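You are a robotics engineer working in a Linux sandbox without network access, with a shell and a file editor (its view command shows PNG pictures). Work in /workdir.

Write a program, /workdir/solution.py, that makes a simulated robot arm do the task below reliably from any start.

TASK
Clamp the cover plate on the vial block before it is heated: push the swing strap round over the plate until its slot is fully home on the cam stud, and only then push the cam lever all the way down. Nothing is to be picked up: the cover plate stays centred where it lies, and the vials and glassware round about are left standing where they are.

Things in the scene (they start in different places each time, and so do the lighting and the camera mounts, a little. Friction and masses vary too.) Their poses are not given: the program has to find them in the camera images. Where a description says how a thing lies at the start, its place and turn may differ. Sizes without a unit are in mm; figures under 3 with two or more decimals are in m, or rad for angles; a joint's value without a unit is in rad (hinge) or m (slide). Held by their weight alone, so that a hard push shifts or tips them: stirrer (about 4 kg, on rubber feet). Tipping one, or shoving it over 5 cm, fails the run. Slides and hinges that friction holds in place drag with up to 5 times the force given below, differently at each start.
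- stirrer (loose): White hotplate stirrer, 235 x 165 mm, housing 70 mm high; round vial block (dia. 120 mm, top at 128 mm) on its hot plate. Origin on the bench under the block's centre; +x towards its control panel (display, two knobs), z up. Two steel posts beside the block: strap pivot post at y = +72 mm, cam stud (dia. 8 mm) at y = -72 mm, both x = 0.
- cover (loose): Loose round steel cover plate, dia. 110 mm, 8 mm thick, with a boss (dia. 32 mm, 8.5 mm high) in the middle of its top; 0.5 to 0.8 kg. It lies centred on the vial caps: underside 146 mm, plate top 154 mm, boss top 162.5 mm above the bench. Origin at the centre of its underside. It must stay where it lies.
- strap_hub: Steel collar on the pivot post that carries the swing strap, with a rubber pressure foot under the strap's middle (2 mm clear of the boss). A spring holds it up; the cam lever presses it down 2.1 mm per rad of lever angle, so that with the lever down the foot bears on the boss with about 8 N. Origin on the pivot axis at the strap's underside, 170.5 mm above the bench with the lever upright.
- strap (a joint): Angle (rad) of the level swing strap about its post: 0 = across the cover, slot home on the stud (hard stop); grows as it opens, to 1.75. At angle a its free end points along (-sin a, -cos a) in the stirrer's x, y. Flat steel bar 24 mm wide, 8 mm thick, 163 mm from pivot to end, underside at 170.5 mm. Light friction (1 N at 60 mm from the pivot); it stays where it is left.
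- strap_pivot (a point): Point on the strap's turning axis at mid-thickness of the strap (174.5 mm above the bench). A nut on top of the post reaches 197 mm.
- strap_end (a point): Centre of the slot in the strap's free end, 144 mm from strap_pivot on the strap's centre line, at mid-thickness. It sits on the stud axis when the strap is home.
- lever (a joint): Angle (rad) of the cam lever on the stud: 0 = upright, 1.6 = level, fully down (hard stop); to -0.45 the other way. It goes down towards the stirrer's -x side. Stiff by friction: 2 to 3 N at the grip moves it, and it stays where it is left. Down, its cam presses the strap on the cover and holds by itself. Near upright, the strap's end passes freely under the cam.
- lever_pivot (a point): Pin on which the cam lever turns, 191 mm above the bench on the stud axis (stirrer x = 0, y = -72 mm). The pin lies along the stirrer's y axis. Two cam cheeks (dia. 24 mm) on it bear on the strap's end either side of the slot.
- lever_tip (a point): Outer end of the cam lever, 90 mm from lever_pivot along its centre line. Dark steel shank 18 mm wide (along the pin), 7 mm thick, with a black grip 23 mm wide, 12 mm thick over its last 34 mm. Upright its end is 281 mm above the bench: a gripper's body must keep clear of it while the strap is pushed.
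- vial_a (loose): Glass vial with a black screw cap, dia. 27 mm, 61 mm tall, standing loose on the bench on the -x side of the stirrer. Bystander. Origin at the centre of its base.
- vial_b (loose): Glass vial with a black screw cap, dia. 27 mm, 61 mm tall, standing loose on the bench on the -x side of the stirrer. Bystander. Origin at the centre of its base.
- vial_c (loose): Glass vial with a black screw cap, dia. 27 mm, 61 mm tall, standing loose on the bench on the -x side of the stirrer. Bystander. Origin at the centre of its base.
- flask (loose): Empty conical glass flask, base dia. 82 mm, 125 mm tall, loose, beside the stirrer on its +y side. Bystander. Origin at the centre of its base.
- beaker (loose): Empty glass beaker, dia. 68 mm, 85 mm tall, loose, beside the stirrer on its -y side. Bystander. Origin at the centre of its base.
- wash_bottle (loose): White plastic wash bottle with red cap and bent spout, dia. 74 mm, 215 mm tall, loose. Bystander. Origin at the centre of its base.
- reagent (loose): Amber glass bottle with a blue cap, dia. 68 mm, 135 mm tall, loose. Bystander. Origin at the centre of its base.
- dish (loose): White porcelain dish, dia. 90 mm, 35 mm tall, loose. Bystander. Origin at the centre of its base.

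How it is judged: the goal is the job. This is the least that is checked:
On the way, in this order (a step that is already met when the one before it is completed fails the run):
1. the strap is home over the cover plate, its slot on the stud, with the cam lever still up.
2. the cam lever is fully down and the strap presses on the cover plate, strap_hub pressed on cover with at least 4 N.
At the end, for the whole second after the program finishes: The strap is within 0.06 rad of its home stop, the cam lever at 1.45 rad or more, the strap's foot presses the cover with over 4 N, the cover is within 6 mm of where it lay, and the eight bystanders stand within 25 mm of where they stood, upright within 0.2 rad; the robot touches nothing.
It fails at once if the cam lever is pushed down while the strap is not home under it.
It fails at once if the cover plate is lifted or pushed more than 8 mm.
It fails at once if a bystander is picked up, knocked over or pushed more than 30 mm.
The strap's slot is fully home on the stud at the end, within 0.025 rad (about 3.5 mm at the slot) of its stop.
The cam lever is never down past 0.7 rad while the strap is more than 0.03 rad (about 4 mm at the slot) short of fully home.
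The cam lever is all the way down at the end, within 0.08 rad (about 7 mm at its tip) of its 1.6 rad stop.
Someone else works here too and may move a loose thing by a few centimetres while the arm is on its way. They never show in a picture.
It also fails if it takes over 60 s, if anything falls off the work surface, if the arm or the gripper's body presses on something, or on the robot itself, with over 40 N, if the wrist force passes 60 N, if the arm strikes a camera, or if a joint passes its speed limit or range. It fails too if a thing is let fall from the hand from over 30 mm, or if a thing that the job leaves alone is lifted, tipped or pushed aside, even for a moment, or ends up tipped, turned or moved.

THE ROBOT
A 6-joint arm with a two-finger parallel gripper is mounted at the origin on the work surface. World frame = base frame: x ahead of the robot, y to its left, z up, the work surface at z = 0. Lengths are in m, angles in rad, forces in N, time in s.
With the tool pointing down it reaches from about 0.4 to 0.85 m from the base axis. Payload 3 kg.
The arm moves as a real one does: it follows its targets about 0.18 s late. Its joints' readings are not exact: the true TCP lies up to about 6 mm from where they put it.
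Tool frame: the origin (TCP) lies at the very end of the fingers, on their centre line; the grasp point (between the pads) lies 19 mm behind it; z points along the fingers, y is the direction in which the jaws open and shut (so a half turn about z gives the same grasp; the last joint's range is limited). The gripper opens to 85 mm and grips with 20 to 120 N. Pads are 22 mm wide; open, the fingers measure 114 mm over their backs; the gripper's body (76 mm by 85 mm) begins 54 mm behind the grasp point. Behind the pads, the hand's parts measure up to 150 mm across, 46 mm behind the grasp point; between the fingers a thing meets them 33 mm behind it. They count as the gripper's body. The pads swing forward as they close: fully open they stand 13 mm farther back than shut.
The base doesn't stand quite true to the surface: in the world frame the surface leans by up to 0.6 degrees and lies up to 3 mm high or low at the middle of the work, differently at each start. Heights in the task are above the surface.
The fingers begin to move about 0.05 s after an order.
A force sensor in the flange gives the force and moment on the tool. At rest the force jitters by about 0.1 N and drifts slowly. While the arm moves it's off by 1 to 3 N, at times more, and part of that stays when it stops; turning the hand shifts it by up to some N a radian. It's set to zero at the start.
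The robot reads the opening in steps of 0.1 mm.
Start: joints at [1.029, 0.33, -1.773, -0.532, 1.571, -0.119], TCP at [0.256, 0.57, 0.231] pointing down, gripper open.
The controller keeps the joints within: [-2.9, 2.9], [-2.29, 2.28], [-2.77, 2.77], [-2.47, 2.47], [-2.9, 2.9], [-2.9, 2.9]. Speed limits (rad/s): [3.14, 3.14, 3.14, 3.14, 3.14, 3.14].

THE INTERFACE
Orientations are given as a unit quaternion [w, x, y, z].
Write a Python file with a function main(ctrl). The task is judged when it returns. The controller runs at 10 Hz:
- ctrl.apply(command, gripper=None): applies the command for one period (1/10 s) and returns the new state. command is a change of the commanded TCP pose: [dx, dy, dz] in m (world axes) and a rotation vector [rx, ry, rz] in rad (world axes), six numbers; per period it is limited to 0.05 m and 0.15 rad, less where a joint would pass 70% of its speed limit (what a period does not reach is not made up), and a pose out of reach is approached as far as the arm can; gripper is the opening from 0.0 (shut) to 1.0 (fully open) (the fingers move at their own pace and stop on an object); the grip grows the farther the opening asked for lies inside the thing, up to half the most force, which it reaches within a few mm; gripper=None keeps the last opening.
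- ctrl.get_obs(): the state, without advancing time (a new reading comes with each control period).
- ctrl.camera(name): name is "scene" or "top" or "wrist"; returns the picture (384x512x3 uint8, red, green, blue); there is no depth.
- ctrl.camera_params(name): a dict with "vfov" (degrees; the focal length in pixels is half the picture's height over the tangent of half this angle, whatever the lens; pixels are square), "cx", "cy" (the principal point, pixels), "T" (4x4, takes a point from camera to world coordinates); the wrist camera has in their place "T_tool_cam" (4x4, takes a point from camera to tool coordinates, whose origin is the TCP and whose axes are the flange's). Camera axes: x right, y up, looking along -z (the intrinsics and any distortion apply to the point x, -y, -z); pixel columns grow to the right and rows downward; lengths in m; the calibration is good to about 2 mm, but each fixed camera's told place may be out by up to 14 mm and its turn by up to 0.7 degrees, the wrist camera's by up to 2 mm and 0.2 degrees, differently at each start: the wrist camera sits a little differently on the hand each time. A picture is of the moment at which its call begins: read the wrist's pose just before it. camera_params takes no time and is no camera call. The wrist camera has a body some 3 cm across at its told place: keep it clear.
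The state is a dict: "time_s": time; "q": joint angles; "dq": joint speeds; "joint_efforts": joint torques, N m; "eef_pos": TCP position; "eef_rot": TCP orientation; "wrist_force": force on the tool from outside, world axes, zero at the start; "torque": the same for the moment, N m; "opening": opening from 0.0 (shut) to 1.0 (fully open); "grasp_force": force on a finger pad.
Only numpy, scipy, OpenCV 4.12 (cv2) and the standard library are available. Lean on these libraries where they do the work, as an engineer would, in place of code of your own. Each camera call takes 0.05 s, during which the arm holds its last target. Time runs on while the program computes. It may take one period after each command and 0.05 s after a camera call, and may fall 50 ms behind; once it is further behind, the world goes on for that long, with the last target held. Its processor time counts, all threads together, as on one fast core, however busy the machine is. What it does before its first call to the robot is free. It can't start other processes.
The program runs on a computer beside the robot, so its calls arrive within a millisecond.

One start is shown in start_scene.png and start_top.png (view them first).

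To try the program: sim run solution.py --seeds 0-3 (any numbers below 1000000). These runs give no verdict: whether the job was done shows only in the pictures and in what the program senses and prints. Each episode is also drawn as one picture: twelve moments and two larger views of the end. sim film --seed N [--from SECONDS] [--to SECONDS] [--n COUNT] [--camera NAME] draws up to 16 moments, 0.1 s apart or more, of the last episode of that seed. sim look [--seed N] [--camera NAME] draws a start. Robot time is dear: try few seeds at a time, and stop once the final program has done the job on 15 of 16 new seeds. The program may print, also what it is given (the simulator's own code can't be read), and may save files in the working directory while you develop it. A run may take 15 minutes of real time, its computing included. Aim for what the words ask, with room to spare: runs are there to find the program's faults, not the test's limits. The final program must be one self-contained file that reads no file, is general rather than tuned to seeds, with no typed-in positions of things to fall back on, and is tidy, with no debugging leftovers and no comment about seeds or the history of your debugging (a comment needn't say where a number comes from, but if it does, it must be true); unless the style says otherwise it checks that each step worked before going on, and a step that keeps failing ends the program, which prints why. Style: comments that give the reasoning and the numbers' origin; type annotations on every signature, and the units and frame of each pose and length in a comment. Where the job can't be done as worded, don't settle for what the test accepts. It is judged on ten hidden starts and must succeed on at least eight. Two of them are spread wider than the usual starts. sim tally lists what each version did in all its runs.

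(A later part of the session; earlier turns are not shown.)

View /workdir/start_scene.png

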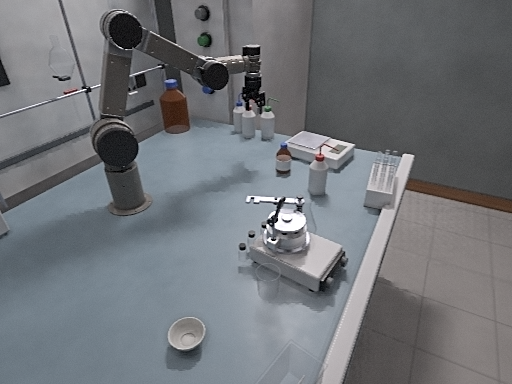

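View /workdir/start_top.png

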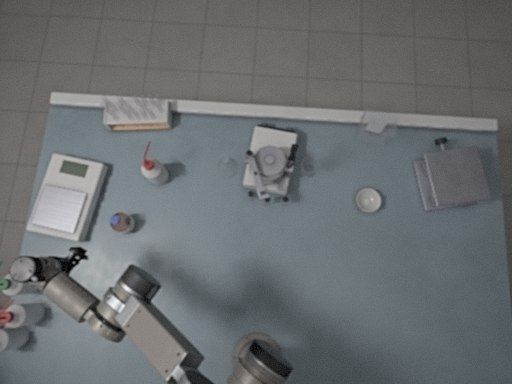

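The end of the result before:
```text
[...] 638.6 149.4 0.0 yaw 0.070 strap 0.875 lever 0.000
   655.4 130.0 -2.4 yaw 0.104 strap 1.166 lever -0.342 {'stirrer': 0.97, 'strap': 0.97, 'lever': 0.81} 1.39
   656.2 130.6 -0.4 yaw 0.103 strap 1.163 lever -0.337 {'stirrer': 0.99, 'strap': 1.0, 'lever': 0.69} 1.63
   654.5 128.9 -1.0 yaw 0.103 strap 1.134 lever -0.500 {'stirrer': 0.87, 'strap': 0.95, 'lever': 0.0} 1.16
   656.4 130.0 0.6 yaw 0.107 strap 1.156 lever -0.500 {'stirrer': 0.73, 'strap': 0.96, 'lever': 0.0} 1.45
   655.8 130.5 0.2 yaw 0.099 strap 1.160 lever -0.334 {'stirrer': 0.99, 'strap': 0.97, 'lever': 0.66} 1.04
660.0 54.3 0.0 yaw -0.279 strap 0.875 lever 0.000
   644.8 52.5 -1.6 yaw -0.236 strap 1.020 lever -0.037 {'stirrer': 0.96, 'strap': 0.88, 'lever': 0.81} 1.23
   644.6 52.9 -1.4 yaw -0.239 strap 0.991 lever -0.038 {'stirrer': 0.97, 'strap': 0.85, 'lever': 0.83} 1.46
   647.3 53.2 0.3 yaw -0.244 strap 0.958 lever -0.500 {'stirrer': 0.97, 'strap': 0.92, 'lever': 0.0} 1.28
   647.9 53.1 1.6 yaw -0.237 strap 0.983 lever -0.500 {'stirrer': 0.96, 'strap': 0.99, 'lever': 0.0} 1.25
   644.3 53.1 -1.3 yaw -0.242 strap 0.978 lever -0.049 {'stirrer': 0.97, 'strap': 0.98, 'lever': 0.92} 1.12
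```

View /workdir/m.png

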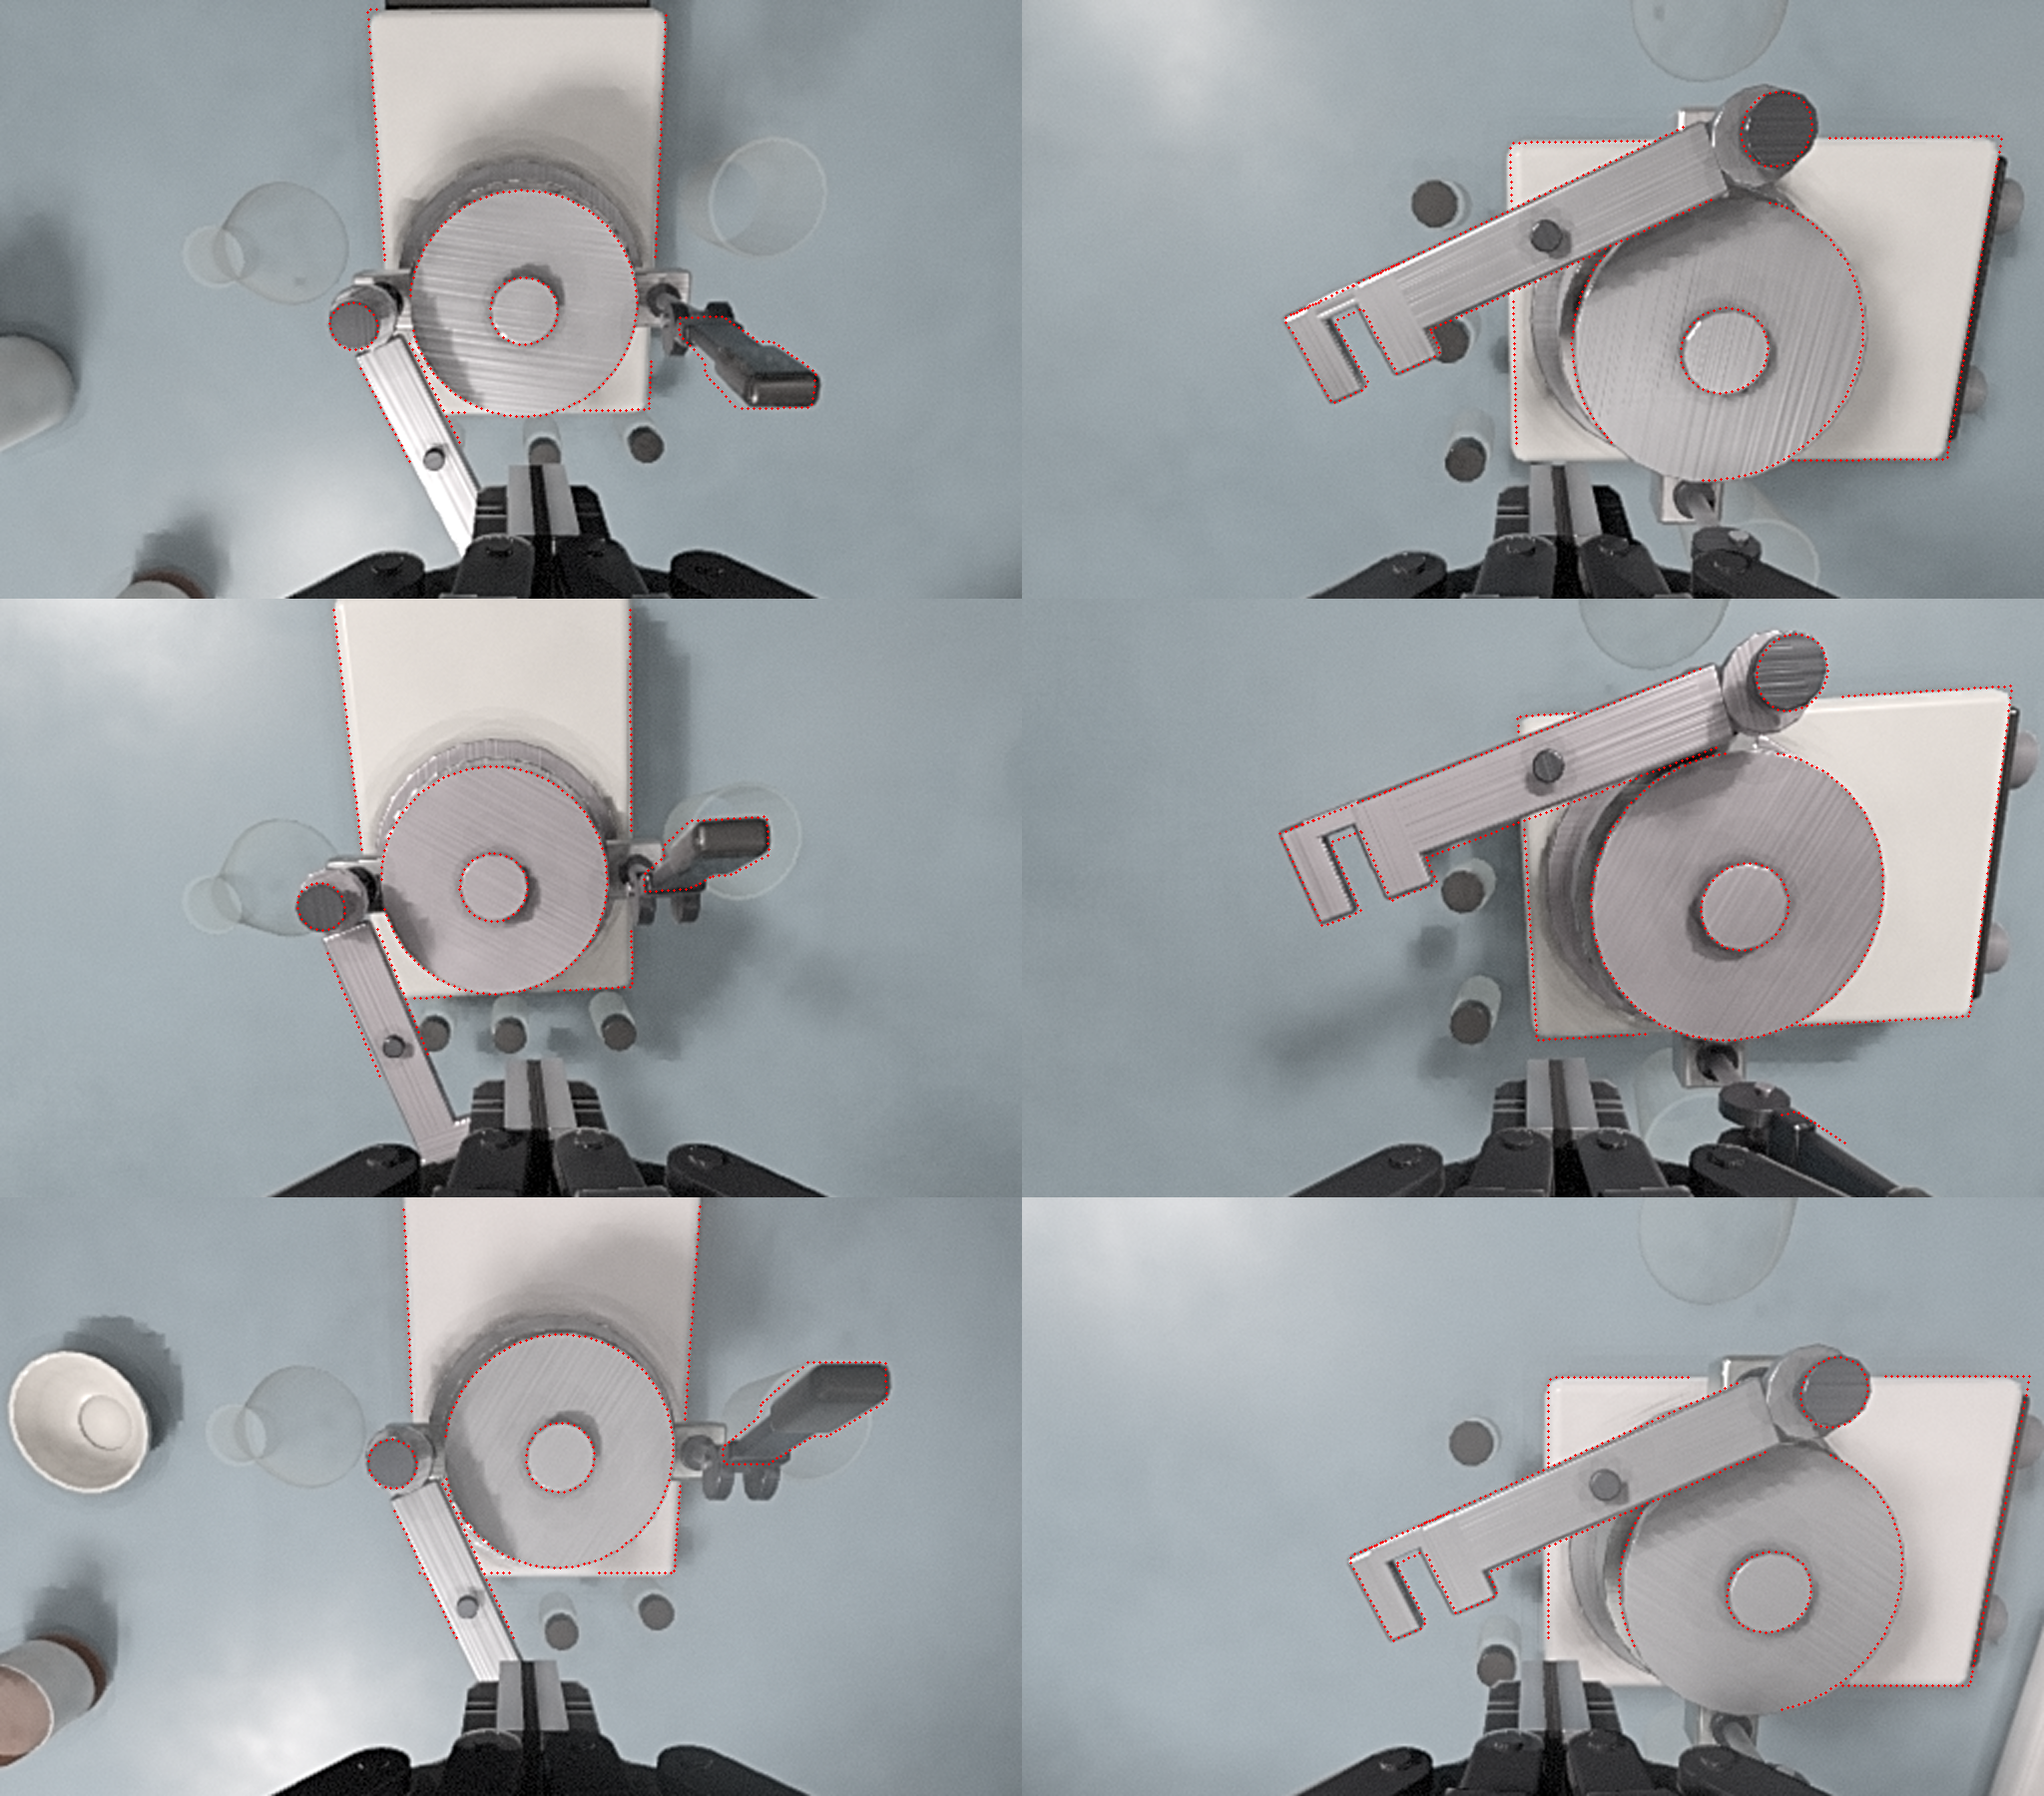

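```bash
cd /workdir; cat >> solution.py <<'E'


# -------------------------------------------------------------------------------------- motion

class Arm:
    """Smooth and force-guarded moves of the tool, with the gripper shut throughout."""

    def __init__(self, ctrl: Any) -> None:
        self.ctrl = ctrl
        self.state = ctrl.get_obs()
        self.target = self.tool()  # the commanded tool pose, world frame

    def tool(self) -> Array:
        """The measured tool pose in the world frame."""
        turn = Rotation.from_quat(self.state["eef_rot"], scalar_first=True)
        return pose(self.state["eef_pos"], turn.as_rotvec())

    def force(self) -> Array:
        """The wrist force (N, world axes). Its zero wanders, so only changes are used."""
        return np.array(self.state["wrist_force"])

    def step(self, target: Array) -> None:
        """Command a tool pose (world frame) for one period."""
        self.state = self.ctrl.apply(difference(self.target, target), gripper=0.0)
        self.target = target

    def settle(self, periods: int = 4) -> None:
        """Hold the target; the default is twice the arm's lag of 0.18 s."""
        for _ in range(periods):
            self.step(self.target)

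    def follow(self, path: Path, duration: float, jolt_limit: float) -> None:
        """Run a path from 0 to 1 with a gentle start and stop, and back off if it hits something.

        A hit is a force change above `jolt_limit` (N) within 0.4 s, in which the zero barely moves.
        """
        count = max(int(np.ceil(duration / PERIOD)), 2)
        history = [(self.target, self.force())]
        for fraction in (1 - np.cos(np.linspace(0, np.pi, count + 1)[1:])) / 2:
            self.step(path(fraction))
            earlier_target, earlier_force = history[-4:][0]
            jolt = np.linalg.norm(self.force() - earlier_force)
            if jolt > jolt_limit:
                self.step(earlier_target)
                self.settle()
                raise StepFailed(f"the hand met an unexpected force of {jolt:.0f} N")
            history.append((self.target, self.force()))

    def move(self, goal: Array, speed: float = 0.25, jolt_limit: float = 12.0) -> None:
        """Go straight to a tool pose (world frame) at a mean speed (m/s), turning at 0.9 rad/s at most.

        With the eased profile that peaks at 0.04 m and 0.14 rad a period, inside the controller's limits.
        """
        start = self.target
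        change = difference(start, goal)

        def line(fraction: float) -> Array:
            between = pose(rotvec=fraction * change[3:]) @ start
            between[:3, 3] = start[:3, 3] + fraction * change[:3]
            return between

        duration = max(np.linalg.norm(change[:3]) / speed, np.linalg.norm(change[3:]) / 0.9, 0.4)
        self.follow(line, duration, jolt_limit)

    def rise(self, height: float) -> None:
        """Go straight up to a height (m, world frame), unless already above it."""
        if self.target[2, 3] < height:
            self.move(pose((0, 0, height - self.target[2, 3])) @ self.target, speed=0.2)

    def creep(self, path: Path, start: float, end: float, radius: float) -> float:
        """Creep along an arc of `radius` (m) from one angle to another (rad) until a stop is felt.

        Returns the commanded angle at the stop.
        """
        self.settle(3)
        forces = [self.force()]
        for angle in np.linspace(start, end, int(abs(end - start) * radius / (CREEP_SPEED * PERIOD)) + 2)[1:]:
            heading = path(angle)[:3, 3] - self.target[:3, 3]
            self.step(path(angle))
            forces.append(self.force())
            if (forces[0] - forces[-1]) @ heading / np.linalg.norm(heading) > STOP_FORCE:
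                return angle
        raise StepFailed("no hard stop was felt")

    def view(self) -> View:
        """Come to rest and take a wrist picture."""
        self.settle()
        tool = self.tool()
        return View(self.ctrl.camera("wrist"), tool, self.ctrl.camera_params("wrist"))


# ------------------------------------------------------------------------------------- the job

CREEP_SPEED = 0.006
STOP_FORCE = 6.0
SAFE_HEIGHT = 0.33  # m, world: the fingertips pass 5 cm over the upright lever
DOWN = pose(rotvec=(np.pi, 0, 0))  # fingers down, the camera on the parent frame's +x side
STRAP_RADIUS, STRAP_PUSH_Z, STRAP_LEAN = 0.105, 0.1685, 0.44
LEVER_RADIUS = 0.078
STANDOFF = 0.015


def strap_hand(clamp: Clamp, angle: float) -> Array:
    """World tool pose with the fingers' back against the strap, were that at `angle` (rad)."""
    tips = pose((-STRAP_HALF_WIDTH - FINGER_HALF_THICKNESS, -STRAP_RADIUS, STRAP_PUSH_Z), (0, 0, np.pi / 2))
    return clamp._replace(strap=angle).frame("strap") @ tips @ DOWN @ pose(rotvec=(0, -STRAP_LEAN, 0))


def lever_hand(clamp: Clamp, angle: float) -> Array:
    """World tool pose with the fingertips' edge on the grip, were the lever at `angle` (rad)."""
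    contact = clamp._replace(lever=angle).frame("lever") @ pose((GRIP_HALF_THICKNESS, 0, LEVER_RADIUS))
    return pose(contact[:3, 3], (0, 0, clamp.yaw)) @ pose((PAD_HALF_WIDTH, 0, 0)) @ DOWN


def survey(arm: Arm, guess: Clamp) -> Clamp:
    """Measure the stirrer and both joints from above."""
    arm.rise(SAFE_HEIGHT)
    arm.move(guess.frame() @ pose((-0.06, 0, 0.36)) @ DOWN)
    view = arm.view()
    clamp = view.locate(guess)
    print(clamp, view.support(clamp))
    return clamp


def confirm(arm: Arm, clamp: Clamp) -> None:
    view = arm.view()
    seen = view.refine(clamp, MODEL)
    print("confirm", (np.array(seen) - clamp).round(4), view.support(seen))


def close_strap(arm: Arm, clamp: Clamp) -> None:
    first = clamp.strap + STANDOFF / STRAP_RADIUS
    last = 0.006 / STRAP_RADIUS
    arm.move(pose((0, 0, 0.14)) @ strap_hand(clamp, first))
    confirm(arm, clamp)
    arm.move(pose((0, 0, 0.035)) @ strap_hand(clamp, first), 0.15)
    confirm(arm, clamp)
    arm.move(strap_hand(clamp, first), 0.04)
    confirm(arm, clamp)
    arm.follow(lambda f: strap_hand(clamp, first + f * (last - first)), (first - last) * STRAP_RADIUS / 0.04, 10)
    stop = arm.creep(lambda a: strap_hand(clamp, a), last, -0.016 / STRAP_RADIUS, STRAP_RADIUS)
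    print("strap stop mm", stop * STRAP_RADIUS)
    arm.move(strap_hand(clamp, stop + 0.012 / STRAP_RADIUS), 0.04)


def lower_lever(arm: Arm, clamp: Clamp) -> None:
    first = clamp.lever - STANDOFF / LEVER_RADIUS
    last = LEVER_DOWN - 0.008 / LEVER_RADIUS
    arm.move(pose((0, 0, 0.06)) @ lever_hand(clamp, first))
    confirm(arm, clamp)
    arm.move(lever_hand(clamp, first), 0.06)
    confirm(arm, clamp)
    arm.follow(lambda f: lever_hand(clamp, first + f * (last - first)), (last - first) * LEVER_RADIUS / 0.03, 22)
    stop = arm.creep(lambda a: lever_hand(clamp, a), last, LEVER_DOWN + 0.01 / LEVER_RADIUS, LEVER_RADIUS)
    print("lever stop mm", (stop - LEVER_DOWN) * LEVER_RADIUS)


def main(ctrl: Any) -> None:
    arm = Arm(ctrl)
    clamp = find_roughly(ctrl.camera("top"), ctrl.camera_params("top"))
    clamp = survey(arm, clamp)
    close_strap(arm, clamp)
    clamp = survey(arm, clamp)
    lower_lever(arm, clamp)
    clamp = survey(arm, clamp)
E
cat > wrap.txt <<'E'

_main=main
def main(ctrl):
    import pickle
    L={'obs':[],'pics':[],'wp':ctrl.camera_params('wrist'),'tp':ctrl.camera_params('top')}
    class C:
        def apply(s,c,gripper=None):
            o=ctrl.apply(c,gripper); L['obs'].append((np.array(c),o)); return o
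        def camera(s,n):
            o=ctrl.get_obs(); im=ctrl.camera(n); L['pics'].append((n,im,o)); return im
        def __getattr__(s,n): return getattr(ctrl,n)
    try: _main(C())
    finally:
        name='data/r_%d.pkl'%(abs(L['tp']['T'][0,3]*1e6)); print(name); pickle.dump(L,open(name,'wb'))
E
cat > plot.py <<'E'
import sys,pickle,numpy as np,cv2
rows=[]
for f in sys.argv[1:]:
    L=pickle.load(open(f,'rb')); t=np.array([o['time_s'] for c,o in L['obs']]); F=np.array([o['wrist_force'] for c,o in L['obs']]); z=np.array([o['eef_pos'][2] for c,o in L['obs']])
    im=np.full((400,1800,3),255,'u1')
    for n in range(-20,25,5): cv2.line(im,(0,200-8*n),(1800,200-8*n),(210,)*3); cv2.putText(im,str(n),(0,200-8*n),0,.4,(0,0,0))
    for s in range(0,45,2): cv2.line(im,(s*40,0),(s*40,400),(230,)*3); cv2.putText(im,str(s),(s*40,395),0,.4,(0,0,0))
    for y,c in ((F[:,0],(0,0,255)),(F[:,1],(0,160,0)),(F[:,2],(255,0,0)),(z*100-40,(0,0,0))): cv2.polylines(im,[np.c_[t*40,200-8*y].astype('i4')],False,c,1,cv2.LINE_AA)
    rows.append(im)
cv2.imwrite('f.png',np.vstack(rows))
E
cat solution.py wrap.txt > dev.py; sim run dev.py --seeds 0-1
```

```text
seed 0: stopped at 26.41 s: the program stopped with an error, or used up its computing time (26.41 s, 1.61 s of it while the program computed)
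  peaks (forces smoothed over 0.04 s; joint_speed as a share of its limit): {'wrist_N': 16.38, 'joint_speed': 0.37}
  printed:
    Traceback (most recent call last):
      File "/workdir/dev.py", line 518, in main
        try: _main(C())
             ~~~~~^^^^^
      File "/workdir/dev.py", line 506, in main
        clamp = survey(arm, clamp)
      File "/workdir/dev.py", line 458, in survey
        arm.rise(SAFE_HEIGHT)
        ~~~~~~~~^^^^^^^^^^^^^
      File "/workdir/dev.py", line 409, in rise
        self.move(pose((0, 0, height - self.target[2, 3])) @ self.target, speed=0.2)
        ~~~~~~~~~^^^^^^^^^^^^^^^^^^^^^^^^^^^^^^^^^^^^^^^^^^^^^^^^^^^^^^^^^^^^^^^^^^^
      File "/workdir/dev.py", line 404, in move
        self.follow(line, duration, jolt_limit)
        ~~~~~~~~~~~^^^^^^^^^^^^^^^^^^^^^^^^^^^^
      File "/workdir/dev.py", line 387, in follow
        raise StepFailed(f"the hand met an unexpected force of {jolt:.0f} N")
    program.StepFailed: the hand met an unexpected force of 14 N
    Clamp(x=np.float64(0.5133985016194798), y=np.float64(0.06125312725986102), z=np.float64(0.003011962442493664), yaw=np.float64(-0.510697291304333), strap=np.float64(1.1568387637260327), lever=np.float64(0.0781663506985889)) {'stirrer': np.float64(0.968503937007874), 'strap': np.float64(1.0), 'lever': np.float64(0.8571428571428571)}
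    confirm [ 0.0014  0.0011  0.0026  0.0017 -0.0158  0.    ] {'stirrer': np.float64(0.9312977099236641), 'strap': np.float64(0.9821428571428571), 'lever': 0.0}
    confirm [-0.0014 -0.0008 -0.0002 -0.016  -0.0138  0.    ] {'stirrer': np.float64(0.745945945945946), 'strap': np.float64(0.9102564102564102), 'lever': 0.0}
    confirm [-0.0022  0.0001 -0.0011 -0.0287 -0.0411  0.    ] {'stirrer': np.float64(0.700507614213198), 'strap': np.float64(0.7652173913043478), 'lever': 0.0}
    strap stop mm -0.005297297297297298
    Clamp(x=np.float64(0.5133857327955441), y=np.float64(0.06131782960832265), z=np.float64(0.005330340656371578), yaw=np.float64(-0.5119915619808033), strap=np.float64(-0.004538797528468434), lever=np.float64(0.07508603256562565)) {'stirrer': np.float64(0.9324894514767933), 'strap': np.float64(1.0), 'lever': np.float64(0.9166666666666666)}
    confirm [-0.0019  0.0005 -0.0016 -0.0053  0.0256 -0.19  ] {'stirrer': np.float64(0.9594594594594594), 'strap': np.float64(0.8876404494382022), 'lever': np.float64(0.8)}
    confirm [-0.0023  0.0007 -0.0012 -0.0079 -0.0086  0.    ] {'stirrer': np.float64(0.966804979253112), 'strap': np.float64(0.8229166666666666), 'lever': 0.0}
    lever stop mm 0.0007096774193548367
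    data/r_280834.pkl
seed 1: stopped at 27.81 s: the program stopped with an error, or used up its computing time (27.81 s, 2.31 s of it while the program computed)
  peaks (forces smoothed over 0.04 s; joint_speed as a share of its limit): {'wrist_N': 18.15, 'joint_speed': 0.42}
  printed:
    Traceback (most recent call last):
      File "/workdir/dev.py", line 518, in main
        try: _main(C())
             ~~~~~^^^^^
      File "/workdir/dev.py", line 506, in main
        clamp = survey(arm, clamp)
      File "/workdir/dev.py", line 458, in survey
        arm.rise(SAFE_HEIGHT)
        ~~~~~~~~^^^^^^^^^^^^^
      File "/workdir/dev.py", line 409, in rise
        self.move(pose((0, 0, height - self.target[2, 3])) @ self.target, speed=0.2)
        ~~~~~~~~~^^^^^^^^^^^^^^^^^^^^^^^^^^^^^^^^^^^^^^^^^^^^^^^^^^^^^^^^^^^^^^^^^^^
      File "/workdir/dev.py", line 404, in move
        self.follow(line, duration, jolt_limit)
        ~~~~~~~~~~~^^^^^^^^^^^^^^^^^^^^^^^^^^^^
      File "/workdir/dev.py", line 387, in follow
        raise StepFailed(f"the hand met an unexpected force of {jolt:.0f} N")
    program.StepFailed: the hand met an unexpected force of 17 N
    Clamp(x=np.float64(0.656430762448942), y=np.float64(0.1308984418920751), z=np.float64(0.00019721756104720389), yaw=np.float64(0.10186150817403422), strap=np.float64(1.1556264114060615), lever=np.float64(-0.33937434543979833)) {'stirrer': np.float64(0.9841897233201581), 'strap': np.float64(0.9690721649484536), 'lever': np.float64(0.6)}
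    confirm [-0.0004  0.0011  0.0014  0.0173 -0.0044  0.    ] {'stirrer': np.float64(0.8153846153846154), 'strap': np.float64(0.9529411764705882), 'lever': 0.0}
    confirm [0.0005 0.0005 0.0027 0.0061 0.0031 0.    ] {'stirrer': np.float64(0.9411764705882353), 'strap': np.float64(0.9333333333333333), 'lever': 0.0}
    confirm [-0.0011 -0.0009  0.     -0.0092 -0.0089  0.    ] {'stirrer': np.float64(0.845), 'strap': np.float64(0.8545454545454545), 'lever': 0.0}
    strap stop mm -0.004702702702702704
    Clamp(x=np.float64(0.6563349641278327), y=np.float64(0.13060928361725088), z=np.float64(-0.0008622947600291553), yaw=np.float64(0.10200065095146618), strap=np.float64(-0.00016504471679475337), lever=np.float64(-0.3378958336245172)) {'stirrer': np.float64(0.9533898305084746), 'strap': np.float64(0.975609756097561), 'lever': np.float64(0.6949152542372882)}
    confirm [-0.0033 -0.0002 -0.0004 -0.0092  0.0241  0.    ] {'stirrer': np.float64(0.9560975609756097), 'strap': np.float64(0.7058823529411765), 'lever': 0.0}
    confirm [-0.0038 -0.0002  0.0006 -0.008   0.0078  0.    ] {'stirrer': np.float64(0.9678899082568807), 'strap': np.float64(1.0), 'lever': 0.0}
    lever stop mm -0.0021935483870967774
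    data/r_265006.pkl
seed 0 drawn, picture: /workdir/pics/film_7_0.png
seed 1 drawn, picture: /workdir/pics/film_7_1.png
2 run
```

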